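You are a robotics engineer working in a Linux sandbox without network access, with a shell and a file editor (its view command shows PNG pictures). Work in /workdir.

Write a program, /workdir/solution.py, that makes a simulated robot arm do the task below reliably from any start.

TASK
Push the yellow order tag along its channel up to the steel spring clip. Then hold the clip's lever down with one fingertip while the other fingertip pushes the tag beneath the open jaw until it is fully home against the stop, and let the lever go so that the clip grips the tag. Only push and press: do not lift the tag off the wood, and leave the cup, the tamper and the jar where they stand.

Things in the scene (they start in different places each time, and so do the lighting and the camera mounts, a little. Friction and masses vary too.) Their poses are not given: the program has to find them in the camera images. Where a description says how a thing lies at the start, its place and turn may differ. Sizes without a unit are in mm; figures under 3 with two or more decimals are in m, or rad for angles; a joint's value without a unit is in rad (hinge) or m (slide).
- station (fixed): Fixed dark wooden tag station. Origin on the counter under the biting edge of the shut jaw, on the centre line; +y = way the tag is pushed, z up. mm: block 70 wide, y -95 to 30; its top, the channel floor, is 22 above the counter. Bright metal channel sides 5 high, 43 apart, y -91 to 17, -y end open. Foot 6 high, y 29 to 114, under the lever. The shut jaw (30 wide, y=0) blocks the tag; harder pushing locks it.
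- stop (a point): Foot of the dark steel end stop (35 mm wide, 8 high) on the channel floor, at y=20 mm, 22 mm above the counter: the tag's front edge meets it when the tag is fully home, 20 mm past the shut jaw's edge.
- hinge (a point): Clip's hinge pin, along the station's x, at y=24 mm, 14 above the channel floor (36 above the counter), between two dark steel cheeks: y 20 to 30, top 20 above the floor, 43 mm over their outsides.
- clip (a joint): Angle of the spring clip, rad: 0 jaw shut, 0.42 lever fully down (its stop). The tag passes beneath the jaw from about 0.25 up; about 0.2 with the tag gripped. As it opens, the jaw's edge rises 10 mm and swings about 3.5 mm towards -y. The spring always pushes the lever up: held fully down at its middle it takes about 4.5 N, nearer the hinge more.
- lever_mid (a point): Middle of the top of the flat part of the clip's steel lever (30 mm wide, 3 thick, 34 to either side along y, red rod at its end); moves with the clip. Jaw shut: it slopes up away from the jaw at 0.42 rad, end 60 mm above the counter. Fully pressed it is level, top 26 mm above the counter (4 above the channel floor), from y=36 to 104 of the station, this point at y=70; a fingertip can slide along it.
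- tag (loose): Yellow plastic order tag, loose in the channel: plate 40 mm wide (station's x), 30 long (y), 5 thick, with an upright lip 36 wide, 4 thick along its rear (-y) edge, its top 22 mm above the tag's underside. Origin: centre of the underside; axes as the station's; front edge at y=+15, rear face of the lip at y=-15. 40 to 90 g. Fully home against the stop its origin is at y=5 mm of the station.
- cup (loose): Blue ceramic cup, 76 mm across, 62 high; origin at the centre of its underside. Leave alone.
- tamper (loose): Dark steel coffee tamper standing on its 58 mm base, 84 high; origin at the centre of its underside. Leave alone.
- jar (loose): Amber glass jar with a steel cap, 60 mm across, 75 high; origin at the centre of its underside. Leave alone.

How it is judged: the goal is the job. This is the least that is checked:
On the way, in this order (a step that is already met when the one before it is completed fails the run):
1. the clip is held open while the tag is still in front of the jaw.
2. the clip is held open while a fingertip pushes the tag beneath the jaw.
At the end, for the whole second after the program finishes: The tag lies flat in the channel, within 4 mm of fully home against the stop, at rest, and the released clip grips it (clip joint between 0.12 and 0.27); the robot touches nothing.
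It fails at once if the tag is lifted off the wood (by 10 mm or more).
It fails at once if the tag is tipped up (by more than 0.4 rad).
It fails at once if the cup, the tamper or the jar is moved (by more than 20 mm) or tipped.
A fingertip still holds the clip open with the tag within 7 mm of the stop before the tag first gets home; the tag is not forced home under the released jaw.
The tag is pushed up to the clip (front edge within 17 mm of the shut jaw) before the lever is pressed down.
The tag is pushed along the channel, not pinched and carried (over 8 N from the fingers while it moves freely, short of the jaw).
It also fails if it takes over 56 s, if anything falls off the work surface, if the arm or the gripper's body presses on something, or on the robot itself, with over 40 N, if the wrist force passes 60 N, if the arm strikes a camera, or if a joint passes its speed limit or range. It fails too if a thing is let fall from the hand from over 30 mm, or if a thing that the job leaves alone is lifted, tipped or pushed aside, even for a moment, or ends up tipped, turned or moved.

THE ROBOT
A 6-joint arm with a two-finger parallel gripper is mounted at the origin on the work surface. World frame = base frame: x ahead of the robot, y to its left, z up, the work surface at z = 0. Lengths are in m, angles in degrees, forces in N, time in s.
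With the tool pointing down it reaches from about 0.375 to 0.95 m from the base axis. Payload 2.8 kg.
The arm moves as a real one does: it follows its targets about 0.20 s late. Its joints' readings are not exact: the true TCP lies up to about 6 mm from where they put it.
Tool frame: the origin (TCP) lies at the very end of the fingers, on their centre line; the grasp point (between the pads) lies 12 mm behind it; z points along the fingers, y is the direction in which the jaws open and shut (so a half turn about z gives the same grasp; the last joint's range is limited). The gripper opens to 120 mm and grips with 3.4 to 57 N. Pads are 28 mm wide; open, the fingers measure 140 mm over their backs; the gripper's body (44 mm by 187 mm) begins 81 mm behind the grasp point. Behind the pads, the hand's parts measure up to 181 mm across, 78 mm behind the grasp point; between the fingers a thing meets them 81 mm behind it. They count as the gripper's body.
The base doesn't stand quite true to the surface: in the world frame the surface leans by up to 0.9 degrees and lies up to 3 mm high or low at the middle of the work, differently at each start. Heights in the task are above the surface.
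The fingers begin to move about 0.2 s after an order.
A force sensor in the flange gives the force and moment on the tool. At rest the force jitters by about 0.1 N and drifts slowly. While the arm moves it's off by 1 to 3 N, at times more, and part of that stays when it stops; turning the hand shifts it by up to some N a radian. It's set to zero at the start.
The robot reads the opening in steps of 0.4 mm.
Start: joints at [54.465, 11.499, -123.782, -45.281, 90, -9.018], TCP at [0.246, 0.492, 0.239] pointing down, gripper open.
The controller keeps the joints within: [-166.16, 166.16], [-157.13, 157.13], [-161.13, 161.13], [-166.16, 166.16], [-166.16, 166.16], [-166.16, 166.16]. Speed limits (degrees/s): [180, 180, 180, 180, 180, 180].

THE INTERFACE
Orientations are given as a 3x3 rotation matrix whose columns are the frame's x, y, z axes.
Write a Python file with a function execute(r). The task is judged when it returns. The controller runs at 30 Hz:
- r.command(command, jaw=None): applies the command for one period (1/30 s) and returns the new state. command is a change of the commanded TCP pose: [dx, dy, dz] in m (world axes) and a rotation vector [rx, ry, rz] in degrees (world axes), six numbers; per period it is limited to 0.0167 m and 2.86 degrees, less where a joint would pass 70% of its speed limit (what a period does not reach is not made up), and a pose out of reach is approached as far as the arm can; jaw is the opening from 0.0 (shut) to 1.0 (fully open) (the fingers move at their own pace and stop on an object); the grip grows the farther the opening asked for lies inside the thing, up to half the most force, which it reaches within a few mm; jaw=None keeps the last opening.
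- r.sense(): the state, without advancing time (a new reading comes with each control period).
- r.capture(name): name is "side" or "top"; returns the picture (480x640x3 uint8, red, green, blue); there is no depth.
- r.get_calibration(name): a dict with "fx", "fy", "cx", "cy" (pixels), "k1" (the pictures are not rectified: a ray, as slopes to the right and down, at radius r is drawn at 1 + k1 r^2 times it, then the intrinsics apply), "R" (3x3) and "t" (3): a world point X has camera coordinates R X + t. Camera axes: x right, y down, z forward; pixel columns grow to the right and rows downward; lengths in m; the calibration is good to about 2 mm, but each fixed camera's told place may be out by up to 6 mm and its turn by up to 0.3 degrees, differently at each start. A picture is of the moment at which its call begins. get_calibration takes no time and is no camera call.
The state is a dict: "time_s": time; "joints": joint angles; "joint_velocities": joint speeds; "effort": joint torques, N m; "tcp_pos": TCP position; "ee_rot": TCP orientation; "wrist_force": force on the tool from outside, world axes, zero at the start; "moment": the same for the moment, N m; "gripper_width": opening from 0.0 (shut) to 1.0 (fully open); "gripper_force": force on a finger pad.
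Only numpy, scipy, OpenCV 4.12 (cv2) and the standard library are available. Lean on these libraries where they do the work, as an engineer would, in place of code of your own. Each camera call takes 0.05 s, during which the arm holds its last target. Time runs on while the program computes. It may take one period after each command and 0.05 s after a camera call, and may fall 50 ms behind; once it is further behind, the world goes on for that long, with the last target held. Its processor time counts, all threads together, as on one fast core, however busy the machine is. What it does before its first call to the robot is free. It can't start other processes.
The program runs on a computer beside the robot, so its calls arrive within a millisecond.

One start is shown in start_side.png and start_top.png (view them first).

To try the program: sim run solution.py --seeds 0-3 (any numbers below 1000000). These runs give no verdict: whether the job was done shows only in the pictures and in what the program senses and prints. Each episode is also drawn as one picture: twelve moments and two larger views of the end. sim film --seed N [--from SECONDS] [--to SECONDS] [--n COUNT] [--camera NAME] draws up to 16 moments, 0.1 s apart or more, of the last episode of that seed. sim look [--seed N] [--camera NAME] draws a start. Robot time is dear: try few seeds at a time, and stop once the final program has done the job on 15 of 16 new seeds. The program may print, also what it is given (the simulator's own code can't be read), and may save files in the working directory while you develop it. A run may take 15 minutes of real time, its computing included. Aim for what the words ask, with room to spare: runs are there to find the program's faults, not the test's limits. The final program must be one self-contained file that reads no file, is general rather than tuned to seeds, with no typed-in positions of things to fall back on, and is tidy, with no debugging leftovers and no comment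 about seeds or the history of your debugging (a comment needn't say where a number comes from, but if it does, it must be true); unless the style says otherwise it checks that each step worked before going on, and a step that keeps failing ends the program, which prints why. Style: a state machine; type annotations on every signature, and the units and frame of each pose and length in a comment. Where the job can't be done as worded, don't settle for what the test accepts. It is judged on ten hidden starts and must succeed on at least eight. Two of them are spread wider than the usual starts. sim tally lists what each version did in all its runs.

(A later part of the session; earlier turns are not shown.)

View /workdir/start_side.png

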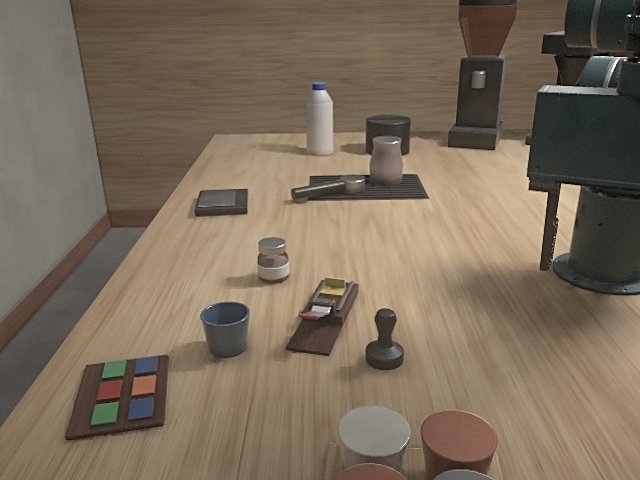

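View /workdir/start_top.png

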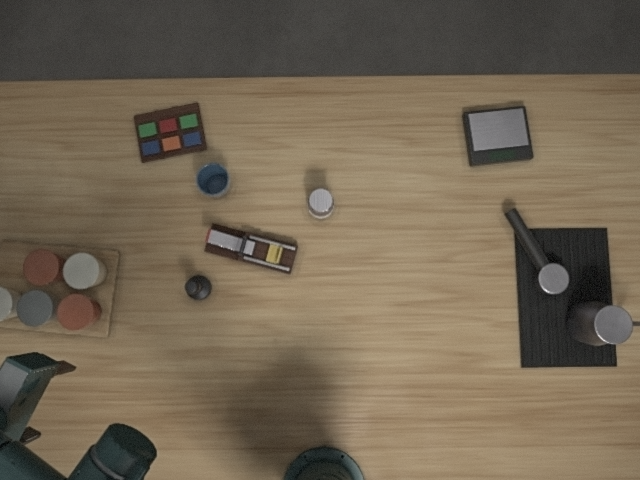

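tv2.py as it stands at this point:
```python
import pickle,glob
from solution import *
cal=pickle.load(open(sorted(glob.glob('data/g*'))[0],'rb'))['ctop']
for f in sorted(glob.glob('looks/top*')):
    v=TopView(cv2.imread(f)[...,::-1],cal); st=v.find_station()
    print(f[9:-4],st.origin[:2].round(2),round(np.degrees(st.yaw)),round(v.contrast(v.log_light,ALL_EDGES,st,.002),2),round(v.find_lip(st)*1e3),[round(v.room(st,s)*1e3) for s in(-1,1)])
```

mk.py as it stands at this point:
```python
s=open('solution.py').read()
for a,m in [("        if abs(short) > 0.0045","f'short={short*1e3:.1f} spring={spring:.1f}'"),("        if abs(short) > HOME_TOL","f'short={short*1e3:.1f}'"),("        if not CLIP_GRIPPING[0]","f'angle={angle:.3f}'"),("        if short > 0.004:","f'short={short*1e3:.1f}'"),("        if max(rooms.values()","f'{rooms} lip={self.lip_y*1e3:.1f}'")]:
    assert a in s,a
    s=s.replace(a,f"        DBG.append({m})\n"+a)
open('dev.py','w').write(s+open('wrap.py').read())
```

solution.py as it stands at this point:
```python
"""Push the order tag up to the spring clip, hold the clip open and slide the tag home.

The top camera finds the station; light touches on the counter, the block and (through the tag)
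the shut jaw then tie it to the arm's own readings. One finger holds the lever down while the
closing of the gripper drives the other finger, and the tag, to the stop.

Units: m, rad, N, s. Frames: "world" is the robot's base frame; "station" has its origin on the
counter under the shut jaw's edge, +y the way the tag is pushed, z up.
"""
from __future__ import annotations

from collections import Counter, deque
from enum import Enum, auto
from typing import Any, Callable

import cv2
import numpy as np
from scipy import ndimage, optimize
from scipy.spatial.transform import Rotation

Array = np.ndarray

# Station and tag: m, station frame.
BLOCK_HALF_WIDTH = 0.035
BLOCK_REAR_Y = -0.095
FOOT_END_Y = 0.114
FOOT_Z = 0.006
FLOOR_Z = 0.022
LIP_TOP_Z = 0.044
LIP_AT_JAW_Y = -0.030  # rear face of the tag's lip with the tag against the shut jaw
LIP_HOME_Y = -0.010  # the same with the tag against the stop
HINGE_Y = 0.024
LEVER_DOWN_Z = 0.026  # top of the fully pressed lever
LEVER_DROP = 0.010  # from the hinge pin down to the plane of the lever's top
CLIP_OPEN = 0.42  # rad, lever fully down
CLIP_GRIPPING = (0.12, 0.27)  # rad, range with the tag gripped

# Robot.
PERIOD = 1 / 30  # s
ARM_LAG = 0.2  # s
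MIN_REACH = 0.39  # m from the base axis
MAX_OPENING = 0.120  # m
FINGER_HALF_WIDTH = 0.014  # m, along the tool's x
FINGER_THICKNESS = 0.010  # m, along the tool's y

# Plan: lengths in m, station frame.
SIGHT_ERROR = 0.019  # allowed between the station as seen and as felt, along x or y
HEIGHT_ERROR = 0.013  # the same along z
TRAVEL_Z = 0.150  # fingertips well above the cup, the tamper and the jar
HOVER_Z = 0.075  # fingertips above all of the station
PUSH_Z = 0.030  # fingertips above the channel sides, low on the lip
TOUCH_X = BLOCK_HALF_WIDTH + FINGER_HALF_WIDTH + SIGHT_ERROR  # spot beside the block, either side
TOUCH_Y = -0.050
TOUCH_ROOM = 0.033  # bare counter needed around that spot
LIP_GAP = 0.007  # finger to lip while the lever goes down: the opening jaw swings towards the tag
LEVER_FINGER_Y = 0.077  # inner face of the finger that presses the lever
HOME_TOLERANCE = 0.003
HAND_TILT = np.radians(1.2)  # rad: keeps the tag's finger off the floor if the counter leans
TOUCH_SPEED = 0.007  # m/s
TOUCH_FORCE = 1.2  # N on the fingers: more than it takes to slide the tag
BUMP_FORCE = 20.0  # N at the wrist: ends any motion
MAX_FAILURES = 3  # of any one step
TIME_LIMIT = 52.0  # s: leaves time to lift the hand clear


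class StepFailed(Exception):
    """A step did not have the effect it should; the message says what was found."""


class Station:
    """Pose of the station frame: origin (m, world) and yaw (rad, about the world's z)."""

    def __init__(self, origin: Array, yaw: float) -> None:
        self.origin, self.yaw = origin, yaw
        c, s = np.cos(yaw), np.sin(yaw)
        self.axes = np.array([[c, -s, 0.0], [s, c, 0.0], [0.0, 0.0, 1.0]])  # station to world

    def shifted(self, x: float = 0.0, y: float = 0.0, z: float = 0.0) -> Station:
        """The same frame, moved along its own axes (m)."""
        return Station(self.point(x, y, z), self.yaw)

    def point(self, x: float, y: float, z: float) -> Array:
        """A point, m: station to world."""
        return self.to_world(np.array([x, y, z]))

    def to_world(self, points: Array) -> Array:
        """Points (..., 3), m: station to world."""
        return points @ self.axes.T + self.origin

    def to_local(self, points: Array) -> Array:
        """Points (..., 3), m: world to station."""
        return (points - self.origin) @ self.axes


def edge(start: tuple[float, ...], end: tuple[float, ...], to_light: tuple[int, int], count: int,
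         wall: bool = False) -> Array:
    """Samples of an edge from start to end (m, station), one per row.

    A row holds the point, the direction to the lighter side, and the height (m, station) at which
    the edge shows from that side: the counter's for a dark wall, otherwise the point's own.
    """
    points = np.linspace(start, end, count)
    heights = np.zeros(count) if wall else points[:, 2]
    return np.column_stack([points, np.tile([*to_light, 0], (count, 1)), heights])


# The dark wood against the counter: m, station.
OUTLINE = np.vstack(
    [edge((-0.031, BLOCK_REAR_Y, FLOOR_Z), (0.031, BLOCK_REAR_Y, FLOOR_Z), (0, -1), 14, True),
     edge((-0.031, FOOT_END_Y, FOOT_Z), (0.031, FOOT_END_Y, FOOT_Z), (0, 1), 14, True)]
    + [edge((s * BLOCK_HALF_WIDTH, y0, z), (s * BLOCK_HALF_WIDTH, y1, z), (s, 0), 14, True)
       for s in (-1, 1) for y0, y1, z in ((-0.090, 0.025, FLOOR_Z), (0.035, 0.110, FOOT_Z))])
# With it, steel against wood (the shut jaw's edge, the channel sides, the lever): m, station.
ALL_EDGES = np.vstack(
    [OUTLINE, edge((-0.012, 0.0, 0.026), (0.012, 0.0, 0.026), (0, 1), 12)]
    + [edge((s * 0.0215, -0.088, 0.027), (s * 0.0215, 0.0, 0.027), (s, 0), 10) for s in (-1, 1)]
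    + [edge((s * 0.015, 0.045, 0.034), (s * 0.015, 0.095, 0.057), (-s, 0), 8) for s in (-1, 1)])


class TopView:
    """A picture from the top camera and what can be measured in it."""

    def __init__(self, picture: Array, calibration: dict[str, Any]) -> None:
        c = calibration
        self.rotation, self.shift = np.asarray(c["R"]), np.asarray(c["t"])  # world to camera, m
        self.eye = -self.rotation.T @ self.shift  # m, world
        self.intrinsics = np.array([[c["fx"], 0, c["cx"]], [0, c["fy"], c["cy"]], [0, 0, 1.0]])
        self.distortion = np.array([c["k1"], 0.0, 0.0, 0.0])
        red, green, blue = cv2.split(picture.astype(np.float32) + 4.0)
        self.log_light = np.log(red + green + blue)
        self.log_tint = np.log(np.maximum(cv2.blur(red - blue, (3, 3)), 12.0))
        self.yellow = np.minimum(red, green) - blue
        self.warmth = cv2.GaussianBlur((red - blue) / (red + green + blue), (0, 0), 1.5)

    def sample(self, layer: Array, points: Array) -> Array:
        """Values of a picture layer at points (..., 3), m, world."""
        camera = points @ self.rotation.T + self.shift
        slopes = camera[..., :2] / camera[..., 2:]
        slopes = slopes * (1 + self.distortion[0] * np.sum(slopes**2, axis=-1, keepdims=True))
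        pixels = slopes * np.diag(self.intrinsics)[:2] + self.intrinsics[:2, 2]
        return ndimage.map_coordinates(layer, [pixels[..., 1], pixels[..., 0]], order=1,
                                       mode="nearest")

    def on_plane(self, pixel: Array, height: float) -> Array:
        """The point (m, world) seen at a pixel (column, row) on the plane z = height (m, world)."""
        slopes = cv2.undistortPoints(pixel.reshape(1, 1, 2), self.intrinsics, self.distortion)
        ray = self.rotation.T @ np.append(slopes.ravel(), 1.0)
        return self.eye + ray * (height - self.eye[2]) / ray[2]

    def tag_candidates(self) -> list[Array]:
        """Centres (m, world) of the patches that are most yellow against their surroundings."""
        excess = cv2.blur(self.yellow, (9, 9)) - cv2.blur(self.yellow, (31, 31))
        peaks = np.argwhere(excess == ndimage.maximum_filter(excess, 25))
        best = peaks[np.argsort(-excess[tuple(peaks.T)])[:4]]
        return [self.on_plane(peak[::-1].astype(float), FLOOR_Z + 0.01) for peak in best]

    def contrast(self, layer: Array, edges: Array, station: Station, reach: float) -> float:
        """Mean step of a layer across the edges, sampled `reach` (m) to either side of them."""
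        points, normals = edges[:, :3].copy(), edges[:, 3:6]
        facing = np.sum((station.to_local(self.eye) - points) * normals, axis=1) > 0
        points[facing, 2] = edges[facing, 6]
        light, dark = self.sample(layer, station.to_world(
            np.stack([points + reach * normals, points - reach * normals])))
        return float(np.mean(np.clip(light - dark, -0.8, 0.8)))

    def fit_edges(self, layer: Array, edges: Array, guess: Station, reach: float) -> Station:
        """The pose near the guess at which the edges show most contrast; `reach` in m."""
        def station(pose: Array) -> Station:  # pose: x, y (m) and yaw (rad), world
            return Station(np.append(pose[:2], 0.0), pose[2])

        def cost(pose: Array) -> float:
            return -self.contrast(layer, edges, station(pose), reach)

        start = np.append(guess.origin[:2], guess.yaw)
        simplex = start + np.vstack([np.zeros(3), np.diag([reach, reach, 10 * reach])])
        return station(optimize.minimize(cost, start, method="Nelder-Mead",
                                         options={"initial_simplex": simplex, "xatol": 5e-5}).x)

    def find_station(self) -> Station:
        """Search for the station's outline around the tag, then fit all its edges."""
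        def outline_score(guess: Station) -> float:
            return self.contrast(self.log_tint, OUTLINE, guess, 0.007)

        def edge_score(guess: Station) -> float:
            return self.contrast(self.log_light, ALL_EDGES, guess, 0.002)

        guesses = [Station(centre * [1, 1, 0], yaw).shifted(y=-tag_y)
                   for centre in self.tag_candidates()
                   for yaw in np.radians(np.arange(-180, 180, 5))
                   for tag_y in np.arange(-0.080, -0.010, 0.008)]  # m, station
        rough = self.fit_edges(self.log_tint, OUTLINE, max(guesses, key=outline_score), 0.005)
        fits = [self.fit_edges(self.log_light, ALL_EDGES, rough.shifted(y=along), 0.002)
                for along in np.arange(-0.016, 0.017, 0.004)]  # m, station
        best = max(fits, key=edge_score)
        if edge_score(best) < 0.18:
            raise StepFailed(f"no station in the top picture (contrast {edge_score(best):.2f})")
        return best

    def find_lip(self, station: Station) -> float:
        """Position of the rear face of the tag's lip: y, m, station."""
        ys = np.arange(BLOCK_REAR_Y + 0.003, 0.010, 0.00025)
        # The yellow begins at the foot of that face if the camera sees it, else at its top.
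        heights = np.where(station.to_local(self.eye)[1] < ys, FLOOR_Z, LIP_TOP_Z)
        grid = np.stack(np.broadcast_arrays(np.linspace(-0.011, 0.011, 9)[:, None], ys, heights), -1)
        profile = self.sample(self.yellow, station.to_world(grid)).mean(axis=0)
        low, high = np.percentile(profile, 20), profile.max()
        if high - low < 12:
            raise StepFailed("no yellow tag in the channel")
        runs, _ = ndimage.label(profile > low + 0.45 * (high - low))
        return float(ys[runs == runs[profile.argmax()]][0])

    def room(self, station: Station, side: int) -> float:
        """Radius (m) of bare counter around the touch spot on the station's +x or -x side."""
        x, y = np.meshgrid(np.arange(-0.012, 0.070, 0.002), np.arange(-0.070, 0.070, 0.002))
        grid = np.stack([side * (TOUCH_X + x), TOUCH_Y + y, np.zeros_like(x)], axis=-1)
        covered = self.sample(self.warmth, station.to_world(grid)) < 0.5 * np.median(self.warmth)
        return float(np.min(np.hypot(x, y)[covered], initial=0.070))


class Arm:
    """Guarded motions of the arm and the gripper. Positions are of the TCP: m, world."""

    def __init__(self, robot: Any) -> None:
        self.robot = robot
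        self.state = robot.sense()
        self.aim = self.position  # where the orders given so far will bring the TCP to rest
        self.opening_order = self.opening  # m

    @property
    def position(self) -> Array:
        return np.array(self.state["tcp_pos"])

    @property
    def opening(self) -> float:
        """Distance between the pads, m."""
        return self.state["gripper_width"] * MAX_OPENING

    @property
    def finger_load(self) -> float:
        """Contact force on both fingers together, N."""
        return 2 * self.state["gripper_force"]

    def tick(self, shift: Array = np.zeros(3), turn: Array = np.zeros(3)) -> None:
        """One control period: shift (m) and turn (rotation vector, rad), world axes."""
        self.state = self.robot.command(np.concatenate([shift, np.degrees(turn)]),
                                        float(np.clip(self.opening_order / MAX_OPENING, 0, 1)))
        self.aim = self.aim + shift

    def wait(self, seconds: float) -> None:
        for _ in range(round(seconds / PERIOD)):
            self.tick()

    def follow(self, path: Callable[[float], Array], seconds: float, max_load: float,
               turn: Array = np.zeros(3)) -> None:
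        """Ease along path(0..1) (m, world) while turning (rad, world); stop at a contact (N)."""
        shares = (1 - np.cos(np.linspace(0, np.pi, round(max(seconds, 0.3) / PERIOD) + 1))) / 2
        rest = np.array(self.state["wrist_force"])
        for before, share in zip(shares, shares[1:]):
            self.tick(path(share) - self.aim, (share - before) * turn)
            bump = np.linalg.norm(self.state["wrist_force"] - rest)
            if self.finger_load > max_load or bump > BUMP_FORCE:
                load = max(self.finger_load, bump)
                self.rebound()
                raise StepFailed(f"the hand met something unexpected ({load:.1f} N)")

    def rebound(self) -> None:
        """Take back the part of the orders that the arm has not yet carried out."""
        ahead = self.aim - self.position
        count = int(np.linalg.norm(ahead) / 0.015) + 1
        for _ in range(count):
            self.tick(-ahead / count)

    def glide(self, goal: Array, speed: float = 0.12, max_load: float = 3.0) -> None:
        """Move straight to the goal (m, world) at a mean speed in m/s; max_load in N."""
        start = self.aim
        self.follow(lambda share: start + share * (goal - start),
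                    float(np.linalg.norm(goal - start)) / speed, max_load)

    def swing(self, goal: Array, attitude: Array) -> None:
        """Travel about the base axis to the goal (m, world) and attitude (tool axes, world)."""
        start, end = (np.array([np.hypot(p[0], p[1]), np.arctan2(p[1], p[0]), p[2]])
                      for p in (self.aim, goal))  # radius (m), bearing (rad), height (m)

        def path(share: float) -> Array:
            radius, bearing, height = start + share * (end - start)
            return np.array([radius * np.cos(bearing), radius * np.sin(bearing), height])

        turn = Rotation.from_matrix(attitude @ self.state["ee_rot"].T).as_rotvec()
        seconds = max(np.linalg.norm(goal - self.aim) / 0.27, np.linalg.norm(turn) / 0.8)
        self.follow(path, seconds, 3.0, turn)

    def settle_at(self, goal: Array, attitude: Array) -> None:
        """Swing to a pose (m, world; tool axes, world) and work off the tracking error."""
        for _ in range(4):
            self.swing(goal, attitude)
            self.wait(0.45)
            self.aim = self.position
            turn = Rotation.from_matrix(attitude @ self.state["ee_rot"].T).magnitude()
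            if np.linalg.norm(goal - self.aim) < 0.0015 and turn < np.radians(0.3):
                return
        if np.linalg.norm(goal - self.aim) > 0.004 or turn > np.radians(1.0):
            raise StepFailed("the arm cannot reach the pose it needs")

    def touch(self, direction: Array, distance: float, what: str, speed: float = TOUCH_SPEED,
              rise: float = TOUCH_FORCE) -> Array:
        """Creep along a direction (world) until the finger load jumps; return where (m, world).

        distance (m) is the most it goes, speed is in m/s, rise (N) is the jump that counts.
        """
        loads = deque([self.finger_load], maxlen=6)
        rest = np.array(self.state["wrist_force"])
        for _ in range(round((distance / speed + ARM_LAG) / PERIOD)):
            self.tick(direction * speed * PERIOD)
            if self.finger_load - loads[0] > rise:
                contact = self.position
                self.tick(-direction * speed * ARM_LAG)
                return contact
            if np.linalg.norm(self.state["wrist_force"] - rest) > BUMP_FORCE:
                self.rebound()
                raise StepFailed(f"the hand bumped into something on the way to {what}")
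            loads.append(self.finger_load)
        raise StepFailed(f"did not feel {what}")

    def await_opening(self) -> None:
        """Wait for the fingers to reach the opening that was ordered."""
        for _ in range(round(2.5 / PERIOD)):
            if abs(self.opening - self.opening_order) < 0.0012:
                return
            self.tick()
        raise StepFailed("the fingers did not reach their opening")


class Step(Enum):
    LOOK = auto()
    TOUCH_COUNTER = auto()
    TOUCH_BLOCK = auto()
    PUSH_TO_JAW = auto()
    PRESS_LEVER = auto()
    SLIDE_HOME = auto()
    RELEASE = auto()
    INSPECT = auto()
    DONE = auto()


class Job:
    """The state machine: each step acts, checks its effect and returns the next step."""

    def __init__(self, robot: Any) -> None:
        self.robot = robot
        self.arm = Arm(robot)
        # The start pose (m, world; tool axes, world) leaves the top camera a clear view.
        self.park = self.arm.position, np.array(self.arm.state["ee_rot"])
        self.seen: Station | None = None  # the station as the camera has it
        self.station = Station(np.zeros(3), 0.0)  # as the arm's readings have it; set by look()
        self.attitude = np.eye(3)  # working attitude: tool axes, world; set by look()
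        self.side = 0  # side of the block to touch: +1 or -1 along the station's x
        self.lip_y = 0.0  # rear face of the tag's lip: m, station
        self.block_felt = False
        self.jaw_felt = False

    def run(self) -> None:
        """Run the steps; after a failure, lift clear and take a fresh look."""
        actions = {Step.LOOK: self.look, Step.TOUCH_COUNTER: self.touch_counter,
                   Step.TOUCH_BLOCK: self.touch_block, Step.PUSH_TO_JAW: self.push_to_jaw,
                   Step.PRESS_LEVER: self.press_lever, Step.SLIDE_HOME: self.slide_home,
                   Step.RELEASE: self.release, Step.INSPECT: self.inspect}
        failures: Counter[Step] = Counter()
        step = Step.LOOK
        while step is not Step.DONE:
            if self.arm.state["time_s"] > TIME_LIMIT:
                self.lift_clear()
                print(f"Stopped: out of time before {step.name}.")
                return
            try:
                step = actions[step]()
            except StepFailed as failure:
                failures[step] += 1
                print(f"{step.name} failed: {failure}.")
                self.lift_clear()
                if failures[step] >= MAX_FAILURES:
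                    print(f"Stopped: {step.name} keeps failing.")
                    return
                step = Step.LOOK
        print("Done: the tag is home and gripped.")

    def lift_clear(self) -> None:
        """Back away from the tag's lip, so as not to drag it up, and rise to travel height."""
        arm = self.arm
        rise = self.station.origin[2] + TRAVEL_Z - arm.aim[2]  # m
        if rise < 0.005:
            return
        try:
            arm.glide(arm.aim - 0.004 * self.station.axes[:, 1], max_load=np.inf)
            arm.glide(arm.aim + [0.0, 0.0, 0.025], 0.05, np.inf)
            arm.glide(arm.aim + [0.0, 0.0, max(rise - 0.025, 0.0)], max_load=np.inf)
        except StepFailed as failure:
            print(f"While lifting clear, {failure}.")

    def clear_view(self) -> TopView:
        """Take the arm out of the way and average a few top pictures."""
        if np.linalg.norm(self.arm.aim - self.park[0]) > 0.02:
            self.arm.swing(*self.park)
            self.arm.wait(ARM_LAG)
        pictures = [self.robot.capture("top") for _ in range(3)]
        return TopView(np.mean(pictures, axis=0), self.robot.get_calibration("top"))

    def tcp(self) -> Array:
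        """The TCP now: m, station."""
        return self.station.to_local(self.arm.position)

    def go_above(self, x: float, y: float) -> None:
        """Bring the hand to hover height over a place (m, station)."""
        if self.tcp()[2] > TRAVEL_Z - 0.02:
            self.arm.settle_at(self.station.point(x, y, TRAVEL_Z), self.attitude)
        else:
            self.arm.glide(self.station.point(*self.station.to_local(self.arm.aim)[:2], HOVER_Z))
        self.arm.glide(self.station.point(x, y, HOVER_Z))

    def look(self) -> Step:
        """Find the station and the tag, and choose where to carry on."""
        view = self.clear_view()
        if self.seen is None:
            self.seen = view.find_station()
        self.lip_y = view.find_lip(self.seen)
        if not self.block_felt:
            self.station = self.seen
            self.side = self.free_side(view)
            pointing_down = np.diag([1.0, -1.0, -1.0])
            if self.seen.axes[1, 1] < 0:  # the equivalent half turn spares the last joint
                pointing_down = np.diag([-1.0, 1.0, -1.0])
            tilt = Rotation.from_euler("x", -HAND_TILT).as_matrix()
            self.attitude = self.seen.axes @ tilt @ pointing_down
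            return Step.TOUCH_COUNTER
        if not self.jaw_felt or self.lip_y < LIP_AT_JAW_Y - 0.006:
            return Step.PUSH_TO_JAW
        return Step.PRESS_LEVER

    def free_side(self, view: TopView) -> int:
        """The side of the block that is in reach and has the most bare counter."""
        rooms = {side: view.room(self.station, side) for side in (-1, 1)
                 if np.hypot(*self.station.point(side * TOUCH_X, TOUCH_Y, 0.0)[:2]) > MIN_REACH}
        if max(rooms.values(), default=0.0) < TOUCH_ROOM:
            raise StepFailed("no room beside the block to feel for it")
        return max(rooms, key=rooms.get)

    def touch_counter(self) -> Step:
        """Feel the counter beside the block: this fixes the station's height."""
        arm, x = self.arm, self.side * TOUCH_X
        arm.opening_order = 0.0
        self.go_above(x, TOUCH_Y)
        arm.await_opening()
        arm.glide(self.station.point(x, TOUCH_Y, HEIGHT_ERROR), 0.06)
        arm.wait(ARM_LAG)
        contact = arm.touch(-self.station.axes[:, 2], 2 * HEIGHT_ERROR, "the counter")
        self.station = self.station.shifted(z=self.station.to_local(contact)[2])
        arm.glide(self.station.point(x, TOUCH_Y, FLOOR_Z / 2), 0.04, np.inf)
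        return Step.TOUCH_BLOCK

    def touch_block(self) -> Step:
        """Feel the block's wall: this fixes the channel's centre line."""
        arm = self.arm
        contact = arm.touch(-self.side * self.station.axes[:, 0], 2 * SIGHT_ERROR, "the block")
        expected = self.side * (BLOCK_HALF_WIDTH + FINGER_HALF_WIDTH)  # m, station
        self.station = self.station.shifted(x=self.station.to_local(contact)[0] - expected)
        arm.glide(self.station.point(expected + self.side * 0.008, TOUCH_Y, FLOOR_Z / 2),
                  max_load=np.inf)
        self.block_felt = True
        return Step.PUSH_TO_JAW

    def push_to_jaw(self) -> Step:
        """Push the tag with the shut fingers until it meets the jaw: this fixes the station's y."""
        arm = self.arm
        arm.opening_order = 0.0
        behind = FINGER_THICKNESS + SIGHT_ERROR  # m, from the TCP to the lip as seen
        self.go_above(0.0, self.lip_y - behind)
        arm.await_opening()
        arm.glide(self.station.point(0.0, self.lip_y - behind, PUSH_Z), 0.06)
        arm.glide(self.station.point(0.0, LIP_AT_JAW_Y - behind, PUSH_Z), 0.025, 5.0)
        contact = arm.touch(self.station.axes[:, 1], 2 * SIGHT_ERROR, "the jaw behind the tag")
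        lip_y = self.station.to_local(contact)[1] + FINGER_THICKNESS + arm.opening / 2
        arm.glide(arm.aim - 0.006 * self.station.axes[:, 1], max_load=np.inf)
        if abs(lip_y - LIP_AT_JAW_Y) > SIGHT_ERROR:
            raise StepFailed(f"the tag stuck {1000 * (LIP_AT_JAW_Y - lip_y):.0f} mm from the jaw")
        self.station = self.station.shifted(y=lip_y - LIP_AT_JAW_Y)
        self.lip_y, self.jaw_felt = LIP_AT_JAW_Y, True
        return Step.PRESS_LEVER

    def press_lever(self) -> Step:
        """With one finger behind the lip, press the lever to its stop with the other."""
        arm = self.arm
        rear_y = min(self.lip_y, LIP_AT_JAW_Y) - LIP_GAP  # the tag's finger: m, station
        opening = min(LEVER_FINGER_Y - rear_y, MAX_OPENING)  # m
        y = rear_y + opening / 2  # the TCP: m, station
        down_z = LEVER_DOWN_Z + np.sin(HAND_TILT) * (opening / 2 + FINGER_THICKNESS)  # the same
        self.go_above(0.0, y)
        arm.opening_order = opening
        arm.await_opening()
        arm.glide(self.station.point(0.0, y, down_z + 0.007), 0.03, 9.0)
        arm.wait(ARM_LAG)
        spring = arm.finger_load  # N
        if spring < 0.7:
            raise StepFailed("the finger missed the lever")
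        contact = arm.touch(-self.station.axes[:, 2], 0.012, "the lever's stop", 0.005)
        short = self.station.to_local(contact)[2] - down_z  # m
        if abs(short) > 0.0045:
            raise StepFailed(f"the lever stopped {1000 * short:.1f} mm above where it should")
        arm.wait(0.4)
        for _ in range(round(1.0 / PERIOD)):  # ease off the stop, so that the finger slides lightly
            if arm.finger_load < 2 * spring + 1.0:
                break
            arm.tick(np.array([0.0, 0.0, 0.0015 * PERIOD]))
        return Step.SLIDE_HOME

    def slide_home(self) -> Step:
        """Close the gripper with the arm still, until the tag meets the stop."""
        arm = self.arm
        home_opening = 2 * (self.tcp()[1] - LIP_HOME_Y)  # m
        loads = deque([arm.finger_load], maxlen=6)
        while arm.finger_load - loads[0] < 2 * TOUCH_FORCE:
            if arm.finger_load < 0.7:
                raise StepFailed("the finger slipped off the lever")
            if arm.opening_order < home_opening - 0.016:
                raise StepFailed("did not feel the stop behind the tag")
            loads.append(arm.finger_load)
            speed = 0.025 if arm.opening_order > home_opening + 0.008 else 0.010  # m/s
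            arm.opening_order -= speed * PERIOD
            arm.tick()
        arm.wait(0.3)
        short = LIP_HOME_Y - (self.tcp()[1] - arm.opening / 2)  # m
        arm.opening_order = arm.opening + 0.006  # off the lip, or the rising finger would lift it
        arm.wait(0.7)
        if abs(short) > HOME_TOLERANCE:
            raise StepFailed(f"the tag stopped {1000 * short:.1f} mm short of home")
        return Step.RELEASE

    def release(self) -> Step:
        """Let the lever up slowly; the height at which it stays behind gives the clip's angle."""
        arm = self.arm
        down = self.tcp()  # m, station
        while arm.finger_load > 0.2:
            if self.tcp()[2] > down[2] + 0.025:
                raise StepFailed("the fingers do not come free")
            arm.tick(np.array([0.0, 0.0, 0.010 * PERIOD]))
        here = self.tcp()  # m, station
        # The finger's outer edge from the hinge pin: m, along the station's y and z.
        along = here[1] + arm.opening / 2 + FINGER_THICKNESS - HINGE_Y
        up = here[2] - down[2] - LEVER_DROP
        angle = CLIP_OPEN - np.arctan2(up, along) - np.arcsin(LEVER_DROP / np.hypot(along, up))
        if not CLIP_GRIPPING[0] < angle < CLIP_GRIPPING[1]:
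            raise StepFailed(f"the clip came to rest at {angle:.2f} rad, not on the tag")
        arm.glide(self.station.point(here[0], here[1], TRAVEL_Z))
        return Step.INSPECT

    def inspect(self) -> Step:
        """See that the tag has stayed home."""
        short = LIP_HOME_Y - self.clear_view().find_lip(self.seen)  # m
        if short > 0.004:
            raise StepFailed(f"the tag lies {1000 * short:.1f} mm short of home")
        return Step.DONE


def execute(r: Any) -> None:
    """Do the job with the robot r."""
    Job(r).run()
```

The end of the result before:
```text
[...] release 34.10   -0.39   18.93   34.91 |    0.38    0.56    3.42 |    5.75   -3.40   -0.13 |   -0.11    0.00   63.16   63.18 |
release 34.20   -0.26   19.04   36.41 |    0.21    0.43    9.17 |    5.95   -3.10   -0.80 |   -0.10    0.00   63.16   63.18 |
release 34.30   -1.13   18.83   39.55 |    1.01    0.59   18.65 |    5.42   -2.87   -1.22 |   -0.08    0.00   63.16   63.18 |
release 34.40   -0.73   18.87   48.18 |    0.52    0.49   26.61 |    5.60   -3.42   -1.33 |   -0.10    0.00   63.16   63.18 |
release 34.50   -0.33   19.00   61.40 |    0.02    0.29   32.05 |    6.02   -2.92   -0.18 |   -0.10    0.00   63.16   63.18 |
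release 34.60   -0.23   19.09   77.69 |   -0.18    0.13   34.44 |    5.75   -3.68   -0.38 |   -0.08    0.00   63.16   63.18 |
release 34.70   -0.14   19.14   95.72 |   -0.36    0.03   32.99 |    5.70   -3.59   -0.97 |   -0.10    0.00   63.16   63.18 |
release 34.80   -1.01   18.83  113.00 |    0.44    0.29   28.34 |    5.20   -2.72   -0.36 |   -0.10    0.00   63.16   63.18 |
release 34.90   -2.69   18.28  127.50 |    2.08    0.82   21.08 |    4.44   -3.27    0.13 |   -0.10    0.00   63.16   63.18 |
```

```bash
cd /workdir; cat > fin.py <<'E'
import pickle,glob,sys
from solution import *
fs=sorted(glob.glob('data/r*'))[-int(sys.argv[1]):]; tiles=[]
for f in fs:
    log,o0,o,A,p=pickle.load(open(f,'rb')); st=Station(*p['seen']); im,c=p['top']; v=TopView(im,c)
    g=np.stack(np.meshgrid(np.arange(-.045,.045,.0004),np.arange(.12,-.06,-.0004),.03),-1)[:,:,0]
    w=np.stack([v.sample(im[...,k].astype(float),st.to_world(g)) for k in (2,1,0)],-1).astype('uint8').copy()
    im2,c2=p['side']; v2=TopView(im2,c2); X=c2['R']@st.point(0,.02,.03)+c2['t']; u=(X[:2]/X[2]*c2['fx']+[c2['cx'],c2['cy']]).astype(int)
    s=cv2.resize(im2[u[1]-30:u[1]+30,u[0]-45:u[0]+45,::-1],(225,150),interpolation=cv2.INTER_CUBIC)
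    tiles.append(np.vstack([w[:450,:225],s]))
    if len(sys.argv)>2:
        ys=np.arange(-.022,.006,.001); P=st.to_world(np.stack(np.broadcast_arrays(np.linspace(-.011,.011,9)[:,None],ys,.044),-1))
        print(st.to_local(v.eye).round(2)); print((ys*1e3).round().astype(int)); print(v.sample(v.yellow,P).mean(0).astype(int)); print(np.exp(v.sample(v.log_light,P)).mean(0).astype(int))
while len(tiles)>8 and len(tiles)%8: tiles.append(tiles[0]*0)
cv2.imwrite('pics/m.png',np.vstack([np.hstack(tiles[i:i+8]) for i in range(0,len(tiles),8)]))
E
python3 fin.py 1 v
```

View /workdir/pics/m.png

```text
[-0.18 -0.09  1.19]
[-22 -21 -20 -19 -18 -17 -16 -15 -14 -13 -12 -11 -10  -9  -8  -7  -6  -5
  -4  -3  -2  -1   0   1   2   3   4   5]
[10 10 11 12 14 16 19 22 26 30 34 37 40 42 43 42 40 38 34 30 26 22 18 15
 12  9  7  5]
[203 200 195 186 177 168 161 163 182 230 307 401 483 528 520 457 362 278
 234 229 251 291 343 389 417 428 432 434]
```

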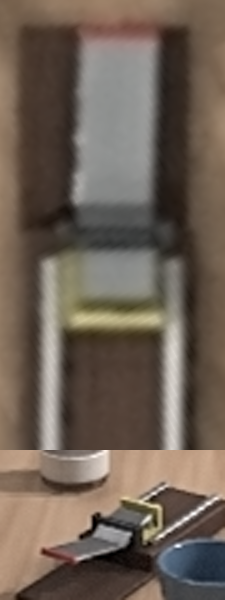

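```bash
cd /workdir; python3 - <<'E'
s=open('solution.py').read()
def rep(a,b):
    global s
    assert s.count(a)==1,a
    s=s.replace(a,b)
a=s.index("        ys = np.arange(BLOCK_REAR_Y + 0.003"); b=s.index("    def room(")
s=s[:a]+'''        ys = np.arange(BLOCK_REAR_Y + 0.003, 0.010, 0.00025)
        # Where the camera sees that face, the tag's edge shows partway down it; else at its top.
        heights = np.where(station.to_local(self.eye)[1] < ys, (FLOOR_Z + LIP_TOP_Z) / 2, LIP_TOP_Z)
        xs = np.linspace(-0.011, 0.011, 9)[:, None]
        grid = station.to_world(np.stack(np.broadcast_arrays(xs, ys, heights), axis=-1))
        yellow = self.sample(self.yellow, grid).mean(axis=0)
        low, high = np.percentile(yellow, 20), yellow.max()
        if high - low < 12:
            raise StepFailed("no yellow tag in the channel")
        runs, _ = ndimage.label(yellow > (low + high) / 2)
        rough = ys[runs == runs[yellow.argmax()]][0]
        # Colour is blurred in the picture; the step in brightness is sharper.
        light = np.exp(self.sample(self.log_light, grid)).mean(axis=0)
        slope = ndimage.gaussian_filter1d(light, 4, order=1)
        near = np.abs(ys - rough) < 0.005
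        return float(ys[near][slope[near].argmax()])

'''+s[b:]
rep('''    def await_opening(''','''    def back_off(self, shift: Array) -> None:
        """Leave a contact by a shift (m, world) and see that the fingers are free."""
        self.glide(self.aim + shift, 0.04, np.inf)
        for _ in range(round(1.0 / PERIOD)):
            self.tick()
            if self.finger_load < FREE_FORCE:
                return
        raise StepFailed("the fingers do not come free")

    def await_opening(''')
rep("BUMP_FORCE = 20.0","FREE_FORCE = 0.2  # N on the fingers: below this they touch nothing\nLEVER_FORCE = 0.7  # N on the fingers: less than the spring ever pushes back with\nBUMP_FORCE = 20.0")
rep("arm.glide(self.station.point(x, TOUCH_Y, FLOOR_Z / 2), 0.04, np.inf)","arm.back_off(self.station.axes[:, 2] * FLOOR_Z / 2)")
rep('''arm.glide(self.station.point(expected + self.side * 0.008, TOUCH_Y, FLOOR_Z / 2),
                  max_load=np.inf)''','''arm.back_off(self.side * 0.008 * self.station.axes[:, 0])''')
rep("arm.glide(arm.aim - 0.006 * self.station.axes[:, 1], max_load=np.inf)","arm.back_off(-0.008 * self.station.axes[:, 1])")
a=s.index("        spring = arm.finger_load"); b=s.index("    def inspect(")
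s=s[:a]+'''        if arm.finger_load < LEVER_FORCE:
            raise StepFailed("the finger missed the lever")
        contact = arm.touch(-self.station.axes[:, 2], 0.012, "the lever's stop", 0.005)
        short = self.station.to_local(contact)[2] - down_z  # m
        if abs(short) > 0.0045:
            raise StepFailed(f"the lever stopped {1000 * short:.1f} mm above where it should")
        self.lever_stop_z = LEVER_DOWN_Z + short
        arm.wait(0.3)
        return Step.SLIDE_HOME

    def slide_home(self) -> Step:
        """Close the gripper with the arm still, until the tag meets the stop."""
        arm = self.arm
        loads = deque([arm.finger_load], maxlen=6)
        while arm.finger_load - loads[0] < 1.5 * TOUCH_FORCE:
            to_go = LIP_HOME_Y - (self.tcp()[1] - arm.opening_order / 2)  # m, of the finger's order
            if arm.finger_load < LEVER_FORCE:
                raise StepFailed("the finger slipped off the lever")
            if to_go < -0.006:
                raise StepFailed("did not feel the stop behind the tag")
            loads.append(arm.finger_load)
            arm.opening_order -= (0.025 if to_go > 0.002 else 0.012) * PERIOD  # speeds in m/s
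            arm.tick()
        arm.wait(0.3)
        short = LIP_HOME_Y - (self.tcp()[1] - arm.opening / 2)  # m
        arm.opening_order = arm.opening + 0.007  # off the lip, or the rising finger would lift it
        arm.wait(0.6)
        if abs(short) > HOME_TOLERANCE:
            raise StepFailed(f"the tag stopped {1000 * short:.1f} mm short of home")
        return Step.RELEASE

    def release(self) -> Step:
        """Let the lever up slowly; the height at which it stays behind gives the clip's angle."""
        arm = self.arm
        while arm.finger_load > FREE_FORCE:
            if self.station.to_local(arm.aim)[2] > self.lever_stop_z + 0.030:
                raise StepFailed("the fingers do not come free")
            arm.tick(np.array([0.0, 0.0, 0.010 * PERIOD]))
        x, y, z = self.tcp()  # m, station
        reach = arm.opening / 2 + FINGER_THICKNESS  # m, from the TCP to the lever finger's back
        # That finger's outer edge from the hinge pin: m, along the station's y and z.
        along = y + reach - HINGE_Y
        up = z - reach * np.sin(HAND_TILT) - self.lever_stop_z - LEVER_DROP
        angle = CLIP_OPEN - np.arctan2(up, along) - np.arcsin(LEVER_DROP / np.hypot(along, up))
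        if not CLIP_GRIPPING[0] < angle < CLIP_GRIPPING[1]:
            raise StepFailed(f"the clip came to rest at {angle:.2f} rad, not on the tag")
        arm.glide(self.station.point(x, y, TRAVEL_Z))
        return Step.INSPECT

'''+s[b:]
rep("        self.block_felt = False","        self.lever_stop_z = LEVER_DOWN_Z  # top of the pressed lever as felt: m, station\n        self.block_felt = False")
open('solution.py','w').write(s)
E
sed -i 's/ spring={spring:.1f}//' mk.py; python3 tv2.py | head -12; python3 mk.py; sim run dev.py --seeds 1-3; python3 fin.py 3
```

View /workdir/pics/m.png

```text
10 [ 0.57 -0.04] -23 0.37 -72 [70, 47]
11 [ 0.48 -0.01] -27 0.41 -45 [70, 70]
12 [ 0.62 -0.03] -20 0.44 -69 [70, 57]
13 [0.6  0.11] -14 0.37 -46 [70, 68]
14 [0.59 0.  ] 19 0.37 -59 [70, 64]
15 [0.55 0.05] -28 0.39 -71 [70, 42]
16 [ 0.53 -0.13] -8 0.47 -73 [70, 47]
17 [ 0.7  -0.03] -9 0.37 -65 [70, 70]
18 [0.54 0.03] -26 0.37 -58 [70, 70]
19 [0.53 0.14] -26 0.37 -54 [70, 57]
20 [0.46 0.04] 1 0.44 -74 [70, 70]
21 [ 0.45 -0.04] -23 0.45 -46 [70, 70]
seed 1: ran (30.89 s, 0.29 s of it while the program computed)
  peaks (forces smoothed over 0.04 s; joint_speed as a share of its limit): {'wrist_N': 14.28, 'joint_speed': 0.28}
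  printed:
    look          t=0.0 peak=0.0 tcp=[-18.  542.2 231.8] w=120.0 load=0.0 {-1: 0.07, 1: 0.07} lip=-63.0
    touch_counter t=8.2 peak=9.0 tcp=[-66.7 -51.8   4.2] w=0.4 load=0.0 
    touch_block   t=10.9 peak=3.7 tcp=[-49.3 -50.   11.6] w=0.4 load=0.0 
    push_to_jaw   t=16.2 peak=2.7 tcp=[ -0.6 -40.6  29.9] w=0.4 load=0.0 
    press_lever   t=21.6 peak=8.7 tcp=[-0.2 19.3 26.4] w=114.0 load=8.3 short=-0.9
    slide_home    t=24.9 peak=10.1 tcp=[ 0.7 17.5 27. ] w=67.3 load=6.9 short=0.2
    release       t=27.0 peak=7.2 tcp=[ -4.1  23.1 134.4] w=67.3 load=0.0 angle=0.200
    inspect       t=29.2 peak=0.0 tcp=[-13.2 548.1 230.5] w=67.3 load=0.0 short=-0.0
    Done: the tag is home and gripped.
    seen [0.494 0.007 0.   ] 25.7 offset [-4.3 -8.6  0.1] side -1
seed 2: ran (31.99 s, 0.29 s of it while the program computed)
  peaks (forces smoothed over 0.04 s; joint_speed as a share of its limit): {'wrist_N': 17.86, 'joint_speed': 0.26}
  printed:
    look          t=0.0 peak=0.0 tcp=[-558.7  392.8  234.8] w=120.0 load=0.0 {-1: 0.07, 1: 0.06440496875241847} lip=-54.2
    touch_counter t=9.8 peak=10.9 tcp=[-66.4 -49.3   3.5] w=0.4 load=0.0 
    touch_block   t=11.7 peak=5.6 tcp=[-50.1 -49.2  11.1] w=0.4 load=0.0 
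    push_to_jaw   t=17.0 peak=3.7 tcp=[  0.3 -40.5  30. ] w=0.4 load=0.0 
    press_lever   t=22.2 peak=7.3 tcp=[ 0.3 20.  27.2] w=114.0 load=7.0 short=-0.1
    slide_home    t=25.6 peak=13.2 tcp=[ 0.5 15.4 27.1] w=65.4 load=13.0 short=0.5
    release       t=27.6 peak=13.3 tcp=[ -2.5  19.8 135.3] w=65.8 load=0.0 angle=0.193
    inspect       t=30.3 peak=0.0 tcp=[-547.2  399.8  239.3] w=65.8 load=0.0 short=0.5
    Done: the tag is home and gripped.
    seen [ 0.599 -0.093  0.   ] -23.7 offset [-9.2 -5.8 -3.7] side -1
seed 3: ran (32.67 s, 0.28 s of it while the program computed)
  peaks (forces smoothed over 0.04 s; joint_speed as a share of its limit): {'wrist_N': 14.02, 'joint_speed': 0.29}
  printed:
    look          t=0.0 peak=0.0 tcp=[-183.6  477.2  234.5] w=120.0 load=0.0 {-1: 0.07, 1: 0.07} lip=-62.7
    touch_counter t=8.7 peak=9.4 tcp=[-65.7 -50.8   4.1] w=0.4 load=0.0 
    touch_block   t=11.5 peak=4.8 tcp=[-49.  -49.7  13.1] w=0.4 load=0.0 
    push_to_jaw   t=18.4 peak=3.0 tcp=[ -0.4 -41.1  29.8] w=0.4 load=0.0 
    press_lever   t=23.6 peak=7.6 tcp=[ 0.1 19.5 27.4] w=114.0 load=7.3 short=0.1
    slide_home    t=27.1 peak=11.2 tcp=[-0.4 14.8 27.6] w=64.3 load=11.0 short=0.6
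    release       t=29.0 peak=11.0 tcp=[ -3.5  20.4 134.5] w=64.7 load=0.0 angle=0.193
    inspect       t=31.0 peak=0.0 tcp=[-177.9  471.5  238.1] w=64.7 load=0.0 short=0.2
    Done: the tag is home and gripped.
    seen [0.464 0.027 0.   ] 4.6 offset [-4.1  3.  -5.3] side -1
seed 1 drawn, picture: /workdir/pics/film_7_1.png
seed 2 drawn, picture: /workdir/pics/film_7_2.png
seed 3 drawn, picture: /workdir/pics/film_7_3.png
3 run
```

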